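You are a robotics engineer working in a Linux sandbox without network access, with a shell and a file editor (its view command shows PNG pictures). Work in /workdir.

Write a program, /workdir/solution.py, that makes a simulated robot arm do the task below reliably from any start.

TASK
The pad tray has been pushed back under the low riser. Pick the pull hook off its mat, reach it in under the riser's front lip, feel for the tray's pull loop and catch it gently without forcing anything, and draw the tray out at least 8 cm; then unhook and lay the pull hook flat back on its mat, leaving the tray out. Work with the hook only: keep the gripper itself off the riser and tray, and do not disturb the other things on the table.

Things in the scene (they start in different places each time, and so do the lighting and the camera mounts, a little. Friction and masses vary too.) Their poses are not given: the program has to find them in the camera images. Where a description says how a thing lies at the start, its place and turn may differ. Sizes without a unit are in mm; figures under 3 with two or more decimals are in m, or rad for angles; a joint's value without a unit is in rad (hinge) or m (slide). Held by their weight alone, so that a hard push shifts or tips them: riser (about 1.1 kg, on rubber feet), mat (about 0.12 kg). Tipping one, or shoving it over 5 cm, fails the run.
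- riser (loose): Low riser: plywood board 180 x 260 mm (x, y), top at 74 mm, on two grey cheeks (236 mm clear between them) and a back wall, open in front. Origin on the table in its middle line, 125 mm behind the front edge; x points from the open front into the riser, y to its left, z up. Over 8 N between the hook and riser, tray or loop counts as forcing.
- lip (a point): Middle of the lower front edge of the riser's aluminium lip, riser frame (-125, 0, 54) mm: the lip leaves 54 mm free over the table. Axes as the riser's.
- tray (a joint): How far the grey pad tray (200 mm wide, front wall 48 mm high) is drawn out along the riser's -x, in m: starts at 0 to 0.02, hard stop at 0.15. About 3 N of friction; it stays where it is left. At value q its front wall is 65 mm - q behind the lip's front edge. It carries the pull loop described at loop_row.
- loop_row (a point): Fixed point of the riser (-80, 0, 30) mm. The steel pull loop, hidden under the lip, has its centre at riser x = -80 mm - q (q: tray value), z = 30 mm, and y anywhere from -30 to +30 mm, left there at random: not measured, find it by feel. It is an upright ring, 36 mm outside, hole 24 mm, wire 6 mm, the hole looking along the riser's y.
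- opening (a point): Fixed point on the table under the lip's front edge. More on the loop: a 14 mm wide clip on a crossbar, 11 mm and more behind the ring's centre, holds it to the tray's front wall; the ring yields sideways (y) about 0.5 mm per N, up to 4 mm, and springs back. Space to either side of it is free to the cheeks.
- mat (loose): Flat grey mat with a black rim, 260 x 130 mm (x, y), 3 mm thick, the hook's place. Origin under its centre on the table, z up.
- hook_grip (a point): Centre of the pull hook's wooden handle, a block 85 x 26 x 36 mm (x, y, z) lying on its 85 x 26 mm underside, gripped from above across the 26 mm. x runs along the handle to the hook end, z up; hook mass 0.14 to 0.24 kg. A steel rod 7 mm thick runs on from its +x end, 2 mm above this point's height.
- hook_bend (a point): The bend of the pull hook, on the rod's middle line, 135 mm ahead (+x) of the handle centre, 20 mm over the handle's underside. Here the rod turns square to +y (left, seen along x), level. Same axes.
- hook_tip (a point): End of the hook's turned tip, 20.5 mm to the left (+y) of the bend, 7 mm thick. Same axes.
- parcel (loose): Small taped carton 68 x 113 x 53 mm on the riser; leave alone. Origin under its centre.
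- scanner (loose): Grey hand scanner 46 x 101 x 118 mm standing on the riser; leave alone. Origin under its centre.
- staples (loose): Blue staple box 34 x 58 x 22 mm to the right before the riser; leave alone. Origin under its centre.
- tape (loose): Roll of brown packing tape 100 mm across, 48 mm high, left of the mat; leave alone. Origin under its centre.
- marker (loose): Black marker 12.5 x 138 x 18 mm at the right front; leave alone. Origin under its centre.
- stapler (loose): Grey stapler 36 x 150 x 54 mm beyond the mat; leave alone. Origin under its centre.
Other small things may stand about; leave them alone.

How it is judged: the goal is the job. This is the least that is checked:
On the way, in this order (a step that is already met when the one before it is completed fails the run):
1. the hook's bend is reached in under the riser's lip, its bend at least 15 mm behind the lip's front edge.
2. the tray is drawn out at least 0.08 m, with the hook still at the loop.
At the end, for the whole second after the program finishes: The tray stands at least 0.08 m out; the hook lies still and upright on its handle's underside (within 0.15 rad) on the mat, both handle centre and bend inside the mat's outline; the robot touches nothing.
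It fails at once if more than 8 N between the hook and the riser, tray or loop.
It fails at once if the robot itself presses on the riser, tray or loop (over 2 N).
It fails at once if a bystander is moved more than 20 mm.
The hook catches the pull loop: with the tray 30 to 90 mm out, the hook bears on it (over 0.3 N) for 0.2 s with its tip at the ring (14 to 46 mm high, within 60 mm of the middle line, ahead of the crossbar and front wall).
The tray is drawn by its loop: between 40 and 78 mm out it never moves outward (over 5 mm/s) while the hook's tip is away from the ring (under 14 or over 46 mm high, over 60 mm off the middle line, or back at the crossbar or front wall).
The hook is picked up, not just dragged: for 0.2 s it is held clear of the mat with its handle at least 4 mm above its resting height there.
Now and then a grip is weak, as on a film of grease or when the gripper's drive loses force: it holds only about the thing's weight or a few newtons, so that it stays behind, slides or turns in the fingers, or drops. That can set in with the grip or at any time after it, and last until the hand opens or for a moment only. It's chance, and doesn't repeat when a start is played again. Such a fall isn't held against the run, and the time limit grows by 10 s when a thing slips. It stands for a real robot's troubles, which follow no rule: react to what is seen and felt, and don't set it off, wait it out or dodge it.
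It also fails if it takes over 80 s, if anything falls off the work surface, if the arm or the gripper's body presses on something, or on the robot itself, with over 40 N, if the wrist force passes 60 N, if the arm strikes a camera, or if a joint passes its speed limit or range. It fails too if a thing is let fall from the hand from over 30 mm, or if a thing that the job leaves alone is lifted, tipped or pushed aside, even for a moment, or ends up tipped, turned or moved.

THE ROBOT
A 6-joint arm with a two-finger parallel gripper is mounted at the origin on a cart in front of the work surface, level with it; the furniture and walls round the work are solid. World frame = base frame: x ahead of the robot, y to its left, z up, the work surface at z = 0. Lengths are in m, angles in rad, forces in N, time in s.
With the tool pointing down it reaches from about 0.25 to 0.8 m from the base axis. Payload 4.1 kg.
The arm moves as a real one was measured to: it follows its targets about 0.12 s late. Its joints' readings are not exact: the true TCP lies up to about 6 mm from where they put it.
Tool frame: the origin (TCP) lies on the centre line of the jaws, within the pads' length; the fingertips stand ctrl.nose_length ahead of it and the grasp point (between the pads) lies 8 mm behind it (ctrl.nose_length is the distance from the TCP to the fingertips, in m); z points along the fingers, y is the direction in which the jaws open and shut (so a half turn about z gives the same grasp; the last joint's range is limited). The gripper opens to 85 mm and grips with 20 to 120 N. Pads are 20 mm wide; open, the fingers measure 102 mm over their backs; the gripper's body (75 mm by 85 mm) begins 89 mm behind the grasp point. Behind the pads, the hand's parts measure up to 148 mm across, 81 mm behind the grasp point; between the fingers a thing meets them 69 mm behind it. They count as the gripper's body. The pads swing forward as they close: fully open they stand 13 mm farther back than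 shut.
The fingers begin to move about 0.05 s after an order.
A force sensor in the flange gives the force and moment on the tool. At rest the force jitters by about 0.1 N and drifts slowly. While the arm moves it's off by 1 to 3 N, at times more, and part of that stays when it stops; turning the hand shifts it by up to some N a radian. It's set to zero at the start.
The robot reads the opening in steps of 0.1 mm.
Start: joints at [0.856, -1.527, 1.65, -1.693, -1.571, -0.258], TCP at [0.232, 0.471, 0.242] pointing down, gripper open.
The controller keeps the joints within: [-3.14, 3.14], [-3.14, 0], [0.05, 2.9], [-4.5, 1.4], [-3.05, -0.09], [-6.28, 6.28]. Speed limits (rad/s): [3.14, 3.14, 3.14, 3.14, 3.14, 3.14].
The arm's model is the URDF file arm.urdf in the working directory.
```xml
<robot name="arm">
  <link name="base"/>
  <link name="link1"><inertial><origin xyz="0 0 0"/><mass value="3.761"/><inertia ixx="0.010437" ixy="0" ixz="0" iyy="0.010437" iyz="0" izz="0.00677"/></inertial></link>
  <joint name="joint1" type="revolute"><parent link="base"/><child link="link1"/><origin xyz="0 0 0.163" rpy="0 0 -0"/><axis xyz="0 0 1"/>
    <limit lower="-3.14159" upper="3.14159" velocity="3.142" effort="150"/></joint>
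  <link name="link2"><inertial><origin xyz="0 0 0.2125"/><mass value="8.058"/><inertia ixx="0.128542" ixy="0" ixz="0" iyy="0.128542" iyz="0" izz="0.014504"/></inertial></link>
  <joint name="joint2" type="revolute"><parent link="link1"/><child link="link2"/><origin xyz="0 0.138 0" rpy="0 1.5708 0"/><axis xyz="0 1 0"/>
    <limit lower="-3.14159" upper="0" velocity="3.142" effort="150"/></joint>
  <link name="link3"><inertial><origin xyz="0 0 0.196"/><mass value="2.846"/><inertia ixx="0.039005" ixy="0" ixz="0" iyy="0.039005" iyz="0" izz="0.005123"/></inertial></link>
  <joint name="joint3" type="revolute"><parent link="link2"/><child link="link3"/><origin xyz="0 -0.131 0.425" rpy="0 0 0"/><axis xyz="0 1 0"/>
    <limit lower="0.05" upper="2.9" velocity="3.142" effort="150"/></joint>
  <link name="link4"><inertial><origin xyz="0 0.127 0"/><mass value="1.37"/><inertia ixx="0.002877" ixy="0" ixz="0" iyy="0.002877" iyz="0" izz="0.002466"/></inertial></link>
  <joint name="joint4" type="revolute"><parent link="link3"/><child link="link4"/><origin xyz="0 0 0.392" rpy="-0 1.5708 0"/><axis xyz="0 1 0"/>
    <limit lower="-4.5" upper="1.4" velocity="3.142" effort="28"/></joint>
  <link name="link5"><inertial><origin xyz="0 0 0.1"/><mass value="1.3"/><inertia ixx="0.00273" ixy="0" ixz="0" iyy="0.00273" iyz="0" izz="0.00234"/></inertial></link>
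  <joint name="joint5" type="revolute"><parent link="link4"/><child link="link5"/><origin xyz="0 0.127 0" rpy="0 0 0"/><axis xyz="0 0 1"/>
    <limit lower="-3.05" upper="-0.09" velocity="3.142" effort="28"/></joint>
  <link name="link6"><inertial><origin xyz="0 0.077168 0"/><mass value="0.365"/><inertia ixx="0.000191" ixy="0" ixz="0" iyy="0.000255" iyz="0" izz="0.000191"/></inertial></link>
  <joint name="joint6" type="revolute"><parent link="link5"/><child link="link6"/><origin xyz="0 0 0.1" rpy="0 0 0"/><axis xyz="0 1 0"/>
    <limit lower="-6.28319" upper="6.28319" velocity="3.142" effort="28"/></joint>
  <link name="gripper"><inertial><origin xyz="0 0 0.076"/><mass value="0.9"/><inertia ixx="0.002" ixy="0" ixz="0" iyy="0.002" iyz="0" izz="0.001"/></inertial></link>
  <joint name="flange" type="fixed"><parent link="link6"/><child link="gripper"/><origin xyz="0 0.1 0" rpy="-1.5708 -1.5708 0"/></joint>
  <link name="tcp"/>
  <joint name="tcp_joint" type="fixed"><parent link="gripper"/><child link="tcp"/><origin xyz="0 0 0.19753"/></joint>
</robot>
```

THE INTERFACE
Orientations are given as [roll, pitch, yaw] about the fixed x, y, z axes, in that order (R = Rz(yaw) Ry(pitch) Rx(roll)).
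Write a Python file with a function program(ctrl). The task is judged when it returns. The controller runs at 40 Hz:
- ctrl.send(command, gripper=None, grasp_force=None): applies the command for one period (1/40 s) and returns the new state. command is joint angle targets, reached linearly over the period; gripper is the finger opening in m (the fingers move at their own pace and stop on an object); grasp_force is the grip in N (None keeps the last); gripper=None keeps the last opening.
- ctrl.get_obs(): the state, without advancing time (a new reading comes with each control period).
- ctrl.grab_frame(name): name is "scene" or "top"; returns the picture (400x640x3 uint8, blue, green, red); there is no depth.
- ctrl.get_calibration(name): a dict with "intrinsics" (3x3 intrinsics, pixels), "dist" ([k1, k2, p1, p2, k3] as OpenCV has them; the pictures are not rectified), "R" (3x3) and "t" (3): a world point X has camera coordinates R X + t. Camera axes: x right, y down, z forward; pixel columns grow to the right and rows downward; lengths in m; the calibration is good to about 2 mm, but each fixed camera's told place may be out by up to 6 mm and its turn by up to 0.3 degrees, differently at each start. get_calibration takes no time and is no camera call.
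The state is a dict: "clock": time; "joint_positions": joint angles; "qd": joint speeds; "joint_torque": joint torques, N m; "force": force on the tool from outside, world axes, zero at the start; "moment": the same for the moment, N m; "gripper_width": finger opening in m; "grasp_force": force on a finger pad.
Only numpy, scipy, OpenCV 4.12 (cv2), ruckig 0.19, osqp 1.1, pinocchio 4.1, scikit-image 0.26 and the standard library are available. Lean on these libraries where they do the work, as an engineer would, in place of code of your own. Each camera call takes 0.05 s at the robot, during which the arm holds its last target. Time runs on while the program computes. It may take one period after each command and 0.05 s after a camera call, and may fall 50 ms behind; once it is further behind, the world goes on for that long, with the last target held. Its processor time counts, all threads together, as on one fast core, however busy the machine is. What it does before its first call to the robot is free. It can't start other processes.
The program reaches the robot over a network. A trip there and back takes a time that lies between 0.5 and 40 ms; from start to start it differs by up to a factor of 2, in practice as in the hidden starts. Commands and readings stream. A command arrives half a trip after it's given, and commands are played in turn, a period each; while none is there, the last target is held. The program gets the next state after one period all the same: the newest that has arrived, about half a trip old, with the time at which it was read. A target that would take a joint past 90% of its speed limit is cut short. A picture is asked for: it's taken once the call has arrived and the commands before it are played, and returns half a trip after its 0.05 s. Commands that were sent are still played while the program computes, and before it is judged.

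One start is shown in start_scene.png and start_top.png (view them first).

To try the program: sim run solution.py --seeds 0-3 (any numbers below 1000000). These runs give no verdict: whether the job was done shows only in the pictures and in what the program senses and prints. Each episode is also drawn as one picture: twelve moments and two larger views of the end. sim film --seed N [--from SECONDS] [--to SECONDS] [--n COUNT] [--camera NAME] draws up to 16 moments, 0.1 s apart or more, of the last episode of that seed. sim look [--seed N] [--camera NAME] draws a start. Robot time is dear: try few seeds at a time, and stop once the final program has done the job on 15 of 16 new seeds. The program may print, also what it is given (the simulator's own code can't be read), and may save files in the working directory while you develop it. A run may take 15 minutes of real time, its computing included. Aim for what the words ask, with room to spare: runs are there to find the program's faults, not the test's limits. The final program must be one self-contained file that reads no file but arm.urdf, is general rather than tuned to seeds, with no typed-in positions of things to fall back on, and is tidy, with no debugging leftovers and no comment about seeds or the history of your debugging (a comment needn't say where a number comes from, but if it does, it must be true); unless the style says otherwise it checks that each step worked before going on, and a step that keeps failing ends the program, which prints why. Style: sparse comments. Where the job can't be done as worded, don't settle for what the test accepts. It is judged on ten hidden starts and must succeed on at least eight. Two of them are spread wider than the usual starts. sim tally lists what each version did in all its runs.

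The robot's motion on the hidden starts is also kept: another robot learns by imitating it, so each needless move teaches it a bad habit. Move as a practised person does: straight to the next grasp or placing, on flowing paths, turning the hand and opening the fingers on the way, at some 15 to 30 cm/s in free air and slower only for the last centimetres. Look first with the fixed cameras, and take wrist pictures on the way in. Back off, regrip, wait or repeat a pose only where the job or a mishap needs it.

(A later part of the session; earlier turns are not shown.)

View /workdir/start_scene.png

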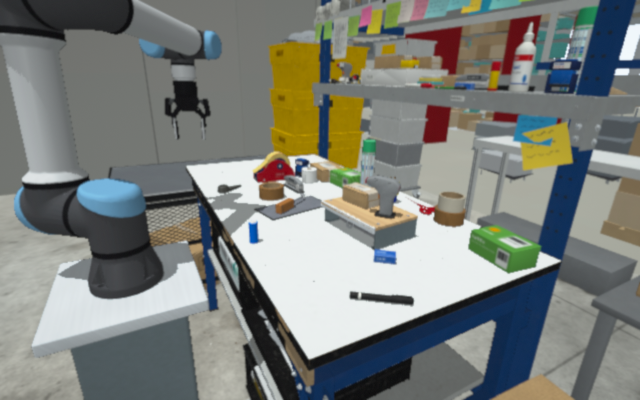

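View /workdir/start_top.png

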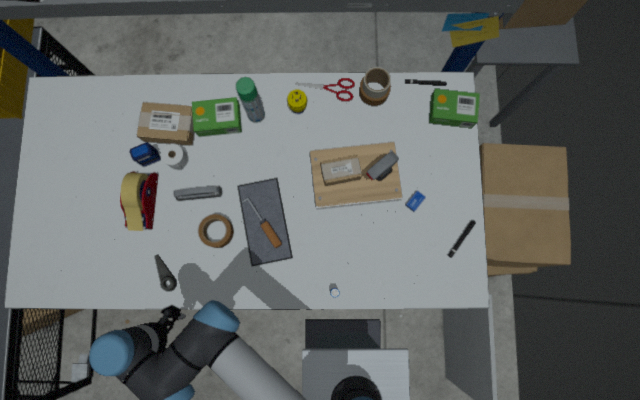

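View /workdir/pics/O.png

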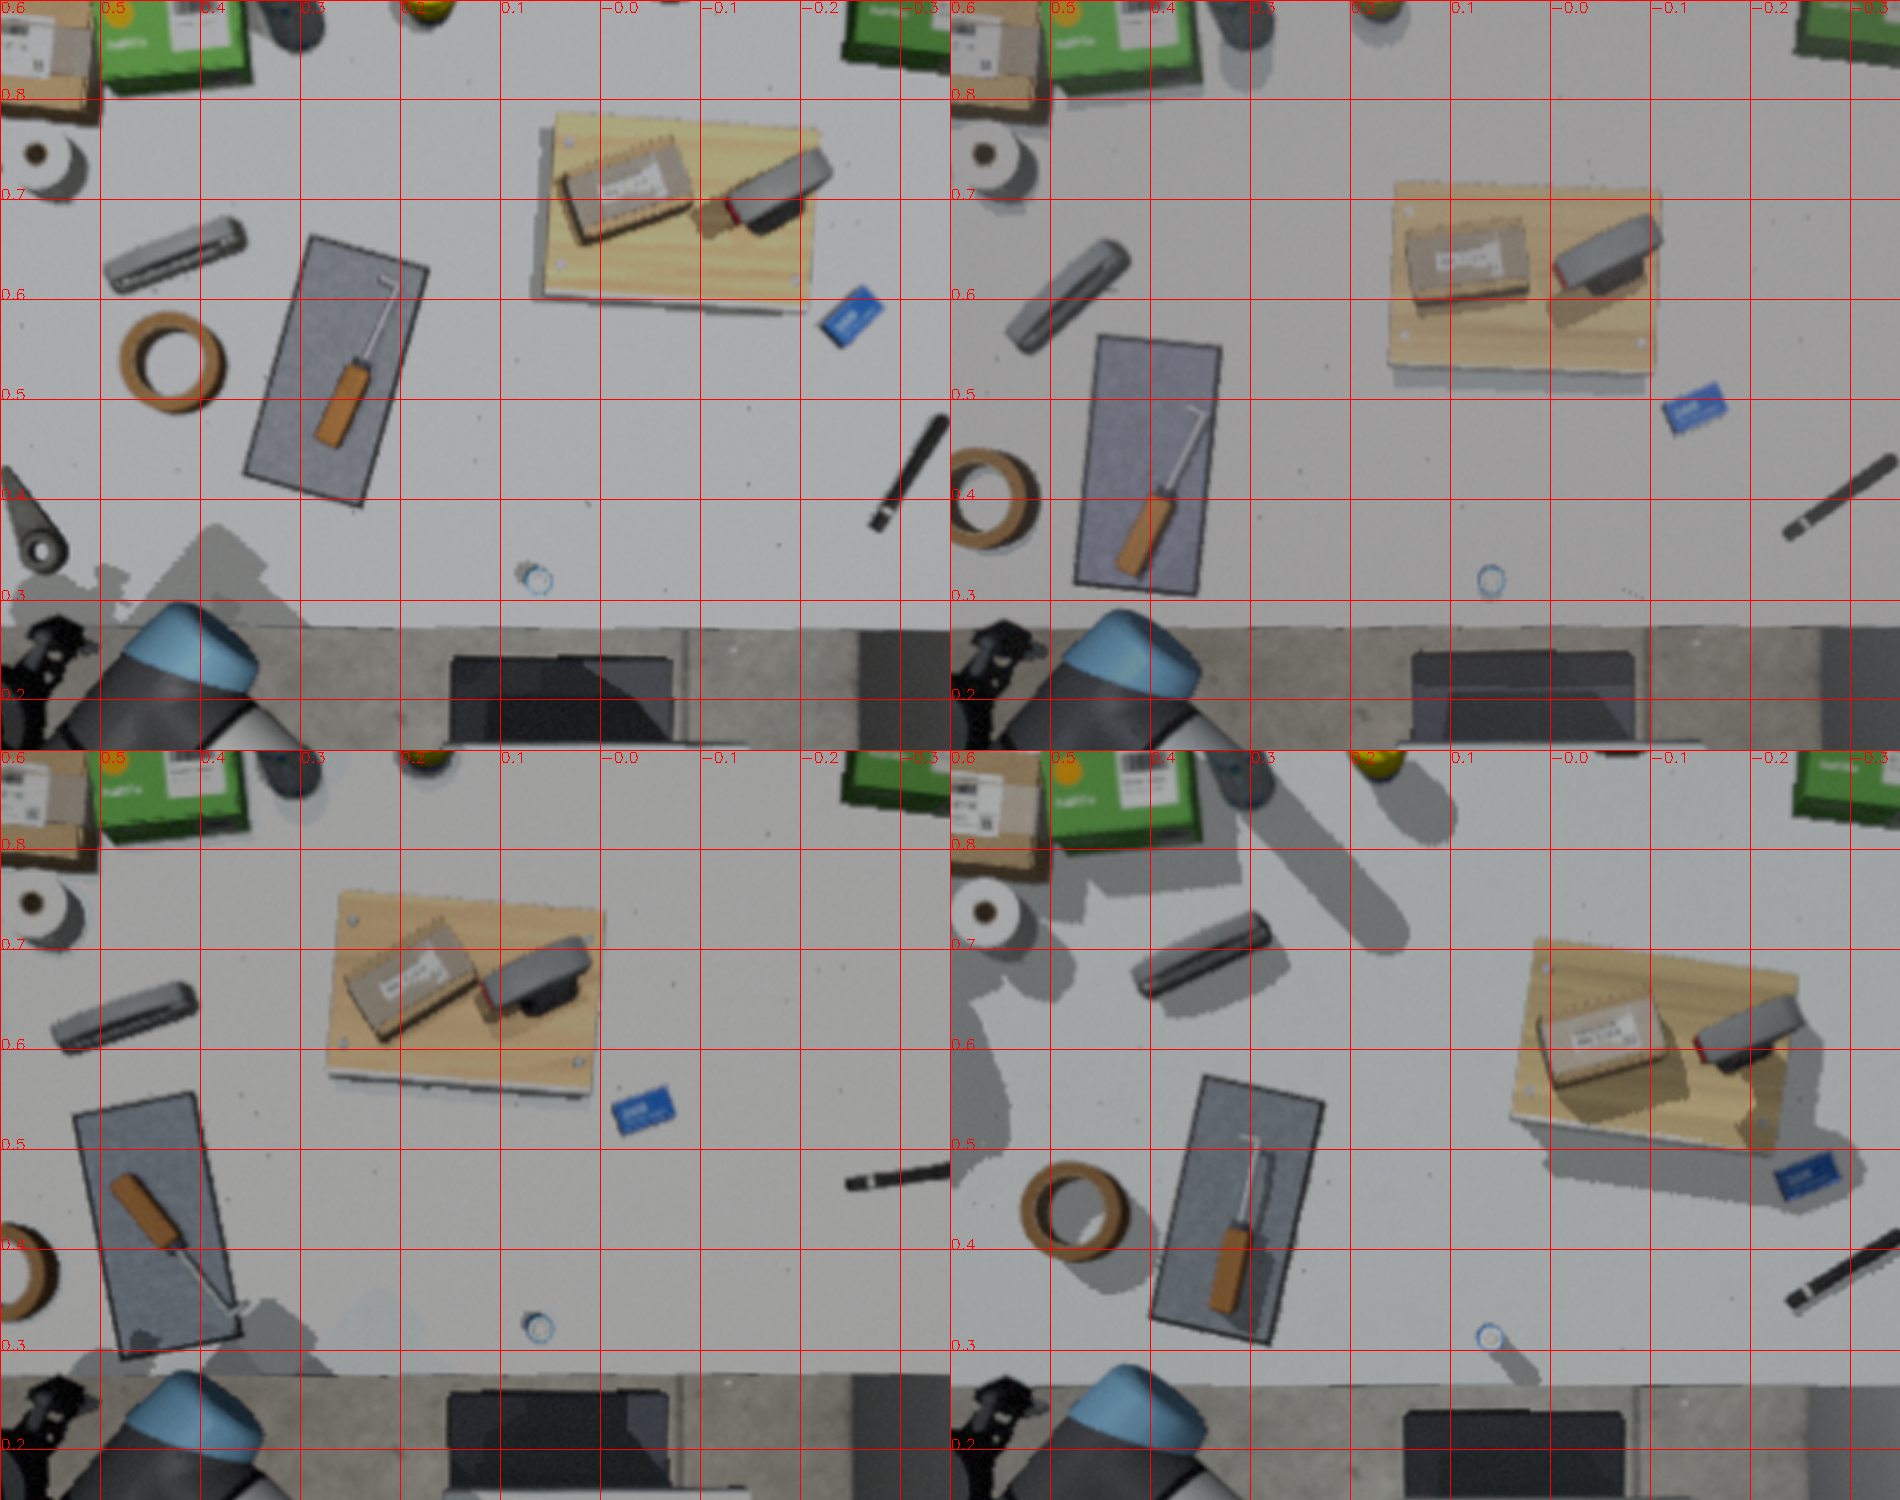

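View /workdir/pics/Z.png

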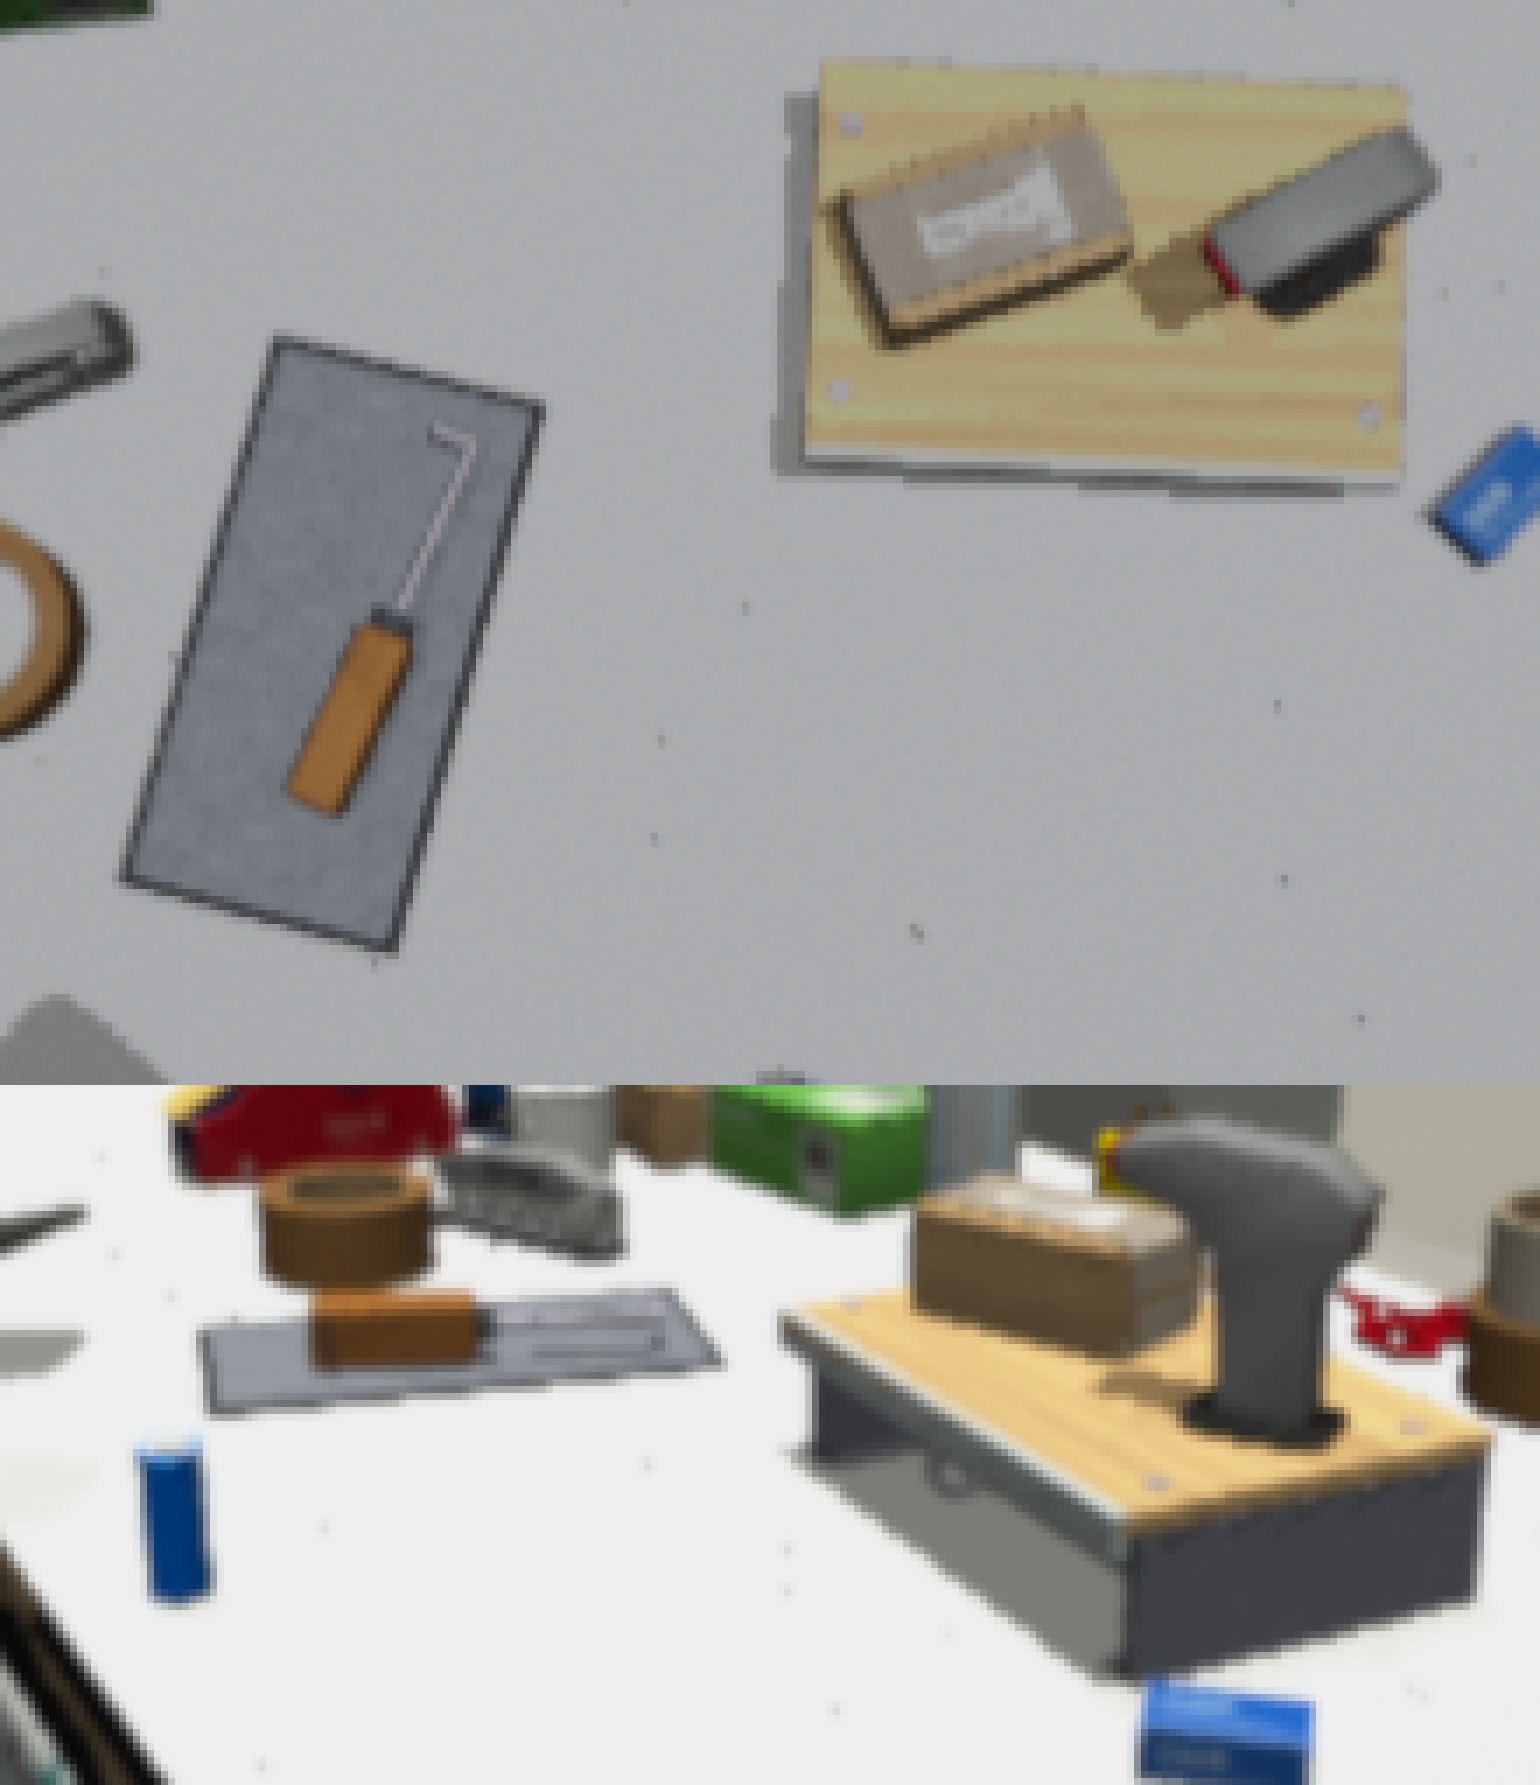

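```bash
cd /workdir; cat > per.py <<'E'
import cv2
import numpy as np
import pinocchio as pin
from scipy import ndimage, optimize

cv2.setNumThreads(1)

BOARD = np.array([0.180, 0.260])
BOARD_Z = 0.074
MAT = np.array([0.260, 0.130])
MAT_Z = 0.003
HANDLE = np.array([0.085, 0.026, 0.036])
ROD_Z = 0.020
ROD_R = 0.0035
BEND_X = 0.135
TIP_Y = 0.0205
REACH = (0.15, 0.95, -0.55, 0.75)


class Failure(Exception):
    pass


def rot(a):
    return np.array([[np.cos(a), -np.sin(a)], [np.sin(a), np.cos(a)]])


def wrap(a, period=2 * np.pi):
    return (a + period / 2) % period - period / 2


def place(pose, pts):
    """Points of the frame pose = (x, y, yaw), in the world."""
    return np.asarray(pts) @ rot(pose[2]).T + pose[:2]


def grid(xs, ys):
    return np.stack(np.meshgrid(xs, ys, indexing="ij"), -1)


class View:
    """One picture, white-balanced on the table, with its calibration."""

    def __init__(self, image, cal):
        self.K, self.dist = np.asarray(cal["intrinsics"]), np.asarray(cal["dist"])
        self.R, self.t = np.asarray(cal["R"]), np.asarray(cal["t"])
        image = image.astype(np.float32)
        table = self.plan(image, 0.0, 0.01, (0.3, 0.8, -0.3, 0.5)).reshape(-1, 3)
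        table = table[table.sum(1) >= np.percentile(table.sum(1), 50)]
        self.image = image / np.median(table, 0)
        b, g, r = cv2.split(self.image)
        self.grey = (b + g + r) / 3
        self.warm = r - b
        self.warmth = self.warm / (self.grey + 0.05)
        self.redness = (r - g) / (self.grey + 0.05)

    def plan(self, layer, z, step, box=REACH):
        """The layer on the level plane z; cell (i, j) lies at (x0 + i step, y0 + j step)."""
        x0, x1, y0, y1 = box
        H = np.column_stack([self.R[:, 1] * step, self.R[:, 0] * step, self.R @ [x0, y0, z] + self.t])
        size = (round((y1 - y0) / step), round((x1 - x0) / step))
        maps = cv2.initUndistortRectifyMap(self.K, self.dist, np.linalg.inv(H), np.eye(3), size, cv2.CV_32FC1)
        return cv2.remap(layer, *maps, cv2.INTER_LINEAR, borderMode=cv2.BORDER_REPLICATE)

    def project(self, pts):
        pts = np.asarray(pts, float)
        uv = cv2.projectPoints(pts.reshape(-1, 3), cv2.Rodrigues(self.R)[0], self.t, self.K, self.dist)[0]
        return uv.reshape(pts.shape[:-1] + (2,))

    def sample(self, layer, xy, z):
        uv = self.project(np.concatenate([xy, np.broadcast_to(z, xy.shape[:-1])[..., None]], -1))
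        return ndimage.map_coordinates(layer, [uv[..., 1], uv[..., 0]], order=1, mode="nearest")


def match_rectangle(plan, step, size, profile, yaws):
    """Best (x, y, yaw) and score of a rectangle whose look is profile(distance outside its edge)."""
    n = int((np.hypot(*size) / 2 + 0.015) / step)
    cells = grid(*[np.arange(-n, n + 1) * step] * 2)
    plan = cv2.copyMakeBorder(plan, n, n, n, n, cv2.BORDER_CONSTANT)
    best = (-np.inf, None)
    for yaw in yaws:
        template = profile((np.abs(cells @ rot(yaw)) - size / 2).max(-1)).astype(np.float32)
        _, score, _, (j, i) = cv2.minMaxLoc(cv2.matchTemplate(plan, template, cv2.TM_CCORR))
        score /= template.clip(0).sum()
        if score > best[0]:
            best = (score, np.array([REACH[0] + i * step, REACH[2] + j * step, yaw]))
    return best


def fit_rectangle(view, layer, z, pose, size, response):
    """Refine a rectangle's pose on the peaks of response(profiles across its four edges)."""
    mid, normal = [], []
    for n in np.array([[1, 0], [-1, 0], [0, 1], [0, -1]]):
        for s in np.linspace(-0.44, 0.44, 24):
            mid.append((n / 2 + s * n[::-1]) * size)
            normal.append(n)
    mid, normal = np.array(mid), np.array(normal)
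    for span in (0.020, 0.009):
        across = np.arange(-span, span + 1e-6, 0.001)
        pts = place(pose, mid[:, None] + across[:, None] * normal[:, None])
        r = response(view.sample(layer, pts, z))
        w = (r - 0.5 * r.max(1, keepdims=True)).clip(0) * (abs(across - across[r.argmax(1), None]) < 0.005) + 1e-9
        edge = (pts * w[..., None]).sum(1) / w.sum(1)[:, None]

        def misfit(p):
            return (((edge - p[:2]) @ rot(p[2]) - mid) * normal).sum(1) * 1000

        pose = optimize.least_squares(misfit, pose, loss="cauchy", x_scale=[1e-3, 1e-3, 1e-2]).x
    return pose, misfit(pose)


def find_riser(top):
    """Pose of the middle of the lip's front edge, x into the riser."""
    step = 0.008
    wood = ((top.warmth > 0.2) & (top.redness < 0.55 * top.warmth)).astype(np.float32)
    score, pose = match_rectangle(
        top.plan(cv2.blur(wood, (3, 3)), BOARD_Z, step), step, BOARD,
        lambda d: (d < 0) * (1.0 + 2 * (d > -0.02)) - 3.0 * ((d > 0) & (d < 0.016)), np.arange(-0.9, 0.91, 0.1))
    pose, miss = fit_rectangle(top, top.warm, BOARD_Z, pose, BOARD,
                               lambda p: -ndimage.gaussian_filter1d(p, 1.5, order=1, mode="nearest"))
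    print('riser',round(score,2),np.median(miss.reshape(4,-1),1).round(1),np.mean(abs(miss)<2).round(2))
    return np.r_[place(pose, [-BOARD[0] / 2, 0]), pose[2]]


def find_mat(top):
    step = 0.006
    rim = cv2.morphologyEx(top.grey, cv2.MORPH_BLACKHAT, np.ones((5, 5), np.uint8)).clip(0, 0.2)
    dark = ((top.grey < 0.85) & (top.grey > 0.25) & (abs(top.warmth) < 0.3)).astype(np.float32)
    score, pose = match_rectangle(
        top.plan(cv2.blur(dark + 10 * rim, (3, 3)), MAT_Z, step), step, MAT,
        lambda d: (d < 0) * (1.0 + 3 * (d > -0.008)) - 3.0 * ((d > 0.004) & (d < 0.016)), np.arange(-1.55, 1.56, 0.1))
    pose, miss = fit_rectangle(top, rim, MAT_Z, pose, MAT - 0.004, lambda p: ndimage.gaussian_filter1d(p, 1.0))
    print('mat',round(score,2),np.median(miss.reshape(4,-1),1).round(1),np.mean(abs(miss)<2).round(2))
    return pose


def find_hook(top):
    """Pose of the handle's centre, x toward the bend."""
    step = 0.0015
    z = MAT_Z + HANDLE[2] / 2
    orange = top.plan(np.minimum(top.warmth / 0.5, top.redness / 0.22), z, step) > 1
    count, labels, stats, _ = cv2.connectedComponentsWithStats(orange.astype(np.uint8))
    ridge = cv2.morphologyEx(top.grey, cv2.MORPH_TOPHAT, np.ones((5, 5), np.uint8))
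    out=[]
    for k in range(1, count):
        if not 0.0014 < stats[k, cv2.CC_STAT_AREA] * step ** 2 < 0.005:
            continue
        pts = np.argwhere(labels == k) * step + [REACH[0], REACH[2]]
        var, axes = np.linalg.eigh(np.cov(pts.T))
        width, length = np.sqrt(12 * var)
        if not (0.07 < length < 0.105 and 0.018 < width < 0.05):
            continue
        centre, axis = pts.mean(0), np.arctan2(axes[1, 1], axes[0, 1])
        yaws = axis + np.r_[np.arange(-0.15, 0.15, 0.005), np.pi + np.arange(-0.15, 0.15, 0.005)]
        rod = np.c_[np.linspace(0.06, BEND_X - 0.005, 20), np.zeros(20)]
        lines = np.array([place(np.r_[centre, a], rod) for a in yaws])
        score = top.sample(ridge, lines, MAT_Z + ROD_Z).mean(1)
        yaw = yaws[score.argmax()]
        ends = top.sample(top.grey, place(np.r_[centre,yaw],[[0.047,0],[-0.047,0]]),z)
        print('hook',round(length,4),round(width,4),score[:60].max().round(3),score[60:].max().round(3),round(wrap(yaw-axis,np.pi),3),ends)
        out.append(np.r_[centre, wrap(yaw)])
    return out[0]
E
cat > t1.py <<'E'
from per import *
import pickle,time
O=[]
for k in range(12):
    d=pickle.load(open(f'data/g{k}.pkl','rb'))
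    t=time.process_time()
    v=View(d['top'][0],d['top_cal'])
    r=find_riser(v);t1=time.process_time();m=find_mat(v);t2=time.process_time();h=find_hook(v)
    print(k,r.round(3),m.round(3),h.round(3),np.diff([t,t1,t2,time.process_time()]).round(2))
    s=3;im=cv2.resize(d['top'][0],None,fx=s,fy=s,interpolation=cv2.INTER_CUBIC)
    def draw(p,pts,z,c):
        uv=v.project(np.c_[place(p,pts),np.full(len(pts),z)])
        cv2.polylines(im,[((uv+.5)*s-.5).round().astype('i4')],False,c)
    sq=np.array([[1,1],[1,-1],[-1,-1],[-1,1],[1,1]])/2
    draw(r,sq*BOARD+[.09,0],BOARD_Z,(0,0,255));draw(m,sq*MAT,MAT_Z,(0,255,0));draw(h,sq*HANDLE[:2],.039,(255,0,0));draw(h,[[0,0],[.135,0],[.135,.02]],.023,(255,0,0))
    O.append(im[330:870,540:1320])
cv2.imwrite('pics/T.png',np.vstack([np.hstack(O[i:i+3]) for i in (0,3,6,9)]))
E
python3 t1.py
```

View /workdir/pics/T.png

```text
riser 0.71 [-7.2 -0.2 -0.5 -1.2] 0.71
mat 1.4 [-4.4 -0.4 -3.7 -0.4] 0.5
hook 0.0824 0.0252 0.01 0.141 -0.005 [0.42149097 0.43958727]
hook 0.0842 0.0327 0.155 0.01 -0.04 [0.9833523 0.9796127]
0 [0.617 0.013 0.132] [ 0.475  0.284 -0.055] [ 0.405  0.275 -0.138] [0.03 0.03 0.02]
riser 0.7 [-0.2 -5.5 -0.3 -0.5] 0.75
mat 1.37 [-3.4 -0.4 -0.6 -3.2] 0.47
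hook 0.0841 0.0269 0.016 0.214 -0.005 [0.4193205  0.41482255]
hook 0.0774 0.0267 0.19 0.01 -0.095 [0.95184904 0.97699517]
1 [ 0.627  0.084 -0.15 ] [0.456 0.387 0.136] [0.42  0.402 0.46 ] [0.02 0.03 0.01]
riser 0.72 [-0.2 -6.7 -0.2 -0.2] 0.74
mat 1.33 [-0.6 -3.3 -0.5 -3. ] 0.47
hook 0.0818 0.0272 0.018 0.176 0.015 [0.3725308  0.56107473]
2 [ 0.634  0.021 -0.125] [ 0.534  0.316 -0.267] [ 0.527  0.325 -0.715] [0.02 0.03 0.01]
riser 0.72 [-5.5 -0.4 -0.5 -0.8] 0.73
mat 1.33 [-3.2 -0.5 -3.1 -0.5] 0.5
hook 0.0805 0.0263 0.012 0.135 0.01 [0.42913088 0.6357248 ]
hook 0.0778 0.0281 0.129 0.008 -0.065 [0.9672556  0.97417194]
3 [0.611 0.023 0.025] [ 0.503  0.375 -0.206] [ 0.46   0.372 -0.195] [0.02 0.03 0.01]
riser 0.7 [-7.1 -0.1 -0.6 -1.1] 0.72
mat 1.38 [-4.2 -0.4 -0.4 -3. ] 0.5
hook 0.0818 0.0254 0.013 0.166 -0.005 [0.42547515 0.7098288 ]
hook 0.0816 0.0319 0.17 0.009 -0.055 [0.9636762 0.9884978]
4 [ 0.598 -0.071 -0.069] [ 0.535  0.267 -0.277] [ 0.496  0.259 -0.431] [0.02 0.03 0.01]
riser 0.7 [-5.1 -0.7 -0.8 -1.4] 0.59
mat 1.4 [-4.2 -0.3 -3.4 -0.6] 0.5
hook 0.0815 0.0269 0.011 0.138 0.02 [0.4384514 0.6176368]
hook 0.087 0.0353 0.19 0.008 0.005 [0.98235595 0.98506945]
5 [ 0.652 -0.067 -0.14 ] [ 0.433  0.411 -0.203] [ 0.394  0.42  -0.199] [0.02 0.03 0.01]
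riser 0.68 [-0.3 -3.7 -0.4 -0.7] 0.73
mat 1.36 [-0.8 -1.9 -0.4 -2.9] 0.66
hook 0.0801 0.0223 0.015 0.14 -0.005 [0.4647477 0.7119905]
6 [ 0.526  0.03  -0.036] [ 0.436  0.41  -0.098] [ 0.365  0.411 -0.461] [0.02 0.03 0.01]
riser 0.71 [-0.2 -6.7 -0.8 -0.9] 0.75
mat 1.28 [-2.4 -0.6 -0.5 -2.7] 0.58
hook 0.0816 0.0251 0.115 0.024 -0.02 [0.38528672 0.6203847 ]
7 [ 0.561  0.141 -0.08 ] [0.426 0.451 0.195] [ 0.44   0.46  -2.471] [0.02 0.03 0.01]
riser 0.72 [-0.3 -4.1 -0.5 -0.7] 0.74
mat 1.43 [-2.9 -0.4 -3.  -0.7] 0.49
hook 0.0842 0.024 0.014 0.143 -0.005 [0.3987974 0.4160406]
8 [ 0.634 -0.021  0.08 ] [0.497 0.385 0.25 ] [0.432 0.346 0.593] [0.02 0.03 0.01]
riser 0.72 [-0.2 -6.4 -0.4 -0.7] 0.73
mat 1.4 [-2.7 -0.9 -0.7 -1.8] 0.67
hook 0.0834 0.0255 0.01 0.211 0.0 [0.44400448 0.661211  ]
hook 0.0803 0.029 0.194 0.008 -0.055 [0.98097223 0.9842499 ]
9 [ 0.613 -0.063  0.083] [ 0.563  0.227 -0.081] [ 0.494  0.231 -0.119] [0.02 0.03 0.01]
riser 0.71 [-5.7 -0.3 -0.8 -0.8] 0.75
mat 1.25 [-4.  -0.4 -3.9 -0.2] 0.5
hook 0.0795 0.0214 0.008 0.126 -0.015 [0.46972564 0.6021488 ]
10 [ 0.628  0.024 -0.105] [0.499 0.304 0.204] [0.431 0.328 0.265] [0.02 0.03 0.01]
riser 0.7 [-0.2 -6.2 -0.5 -1. ] 0.7
mat 1.38 [-3.4 -0.4 -3.  -0.6] 0.5
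hook 0.0821 0.0258 0.018 0.195 0.015 [0.41172203 0.53166413]
hook 0.0856 0.0345 0.177 0.01 0.015 [0.9810057 0.9006369]
11 [ 0.507 -0.087 -0.142] [ 0.444  0.32  -0.222] [ 0.38   0.323 -0.204] [0.02 0.03 0.01]
```

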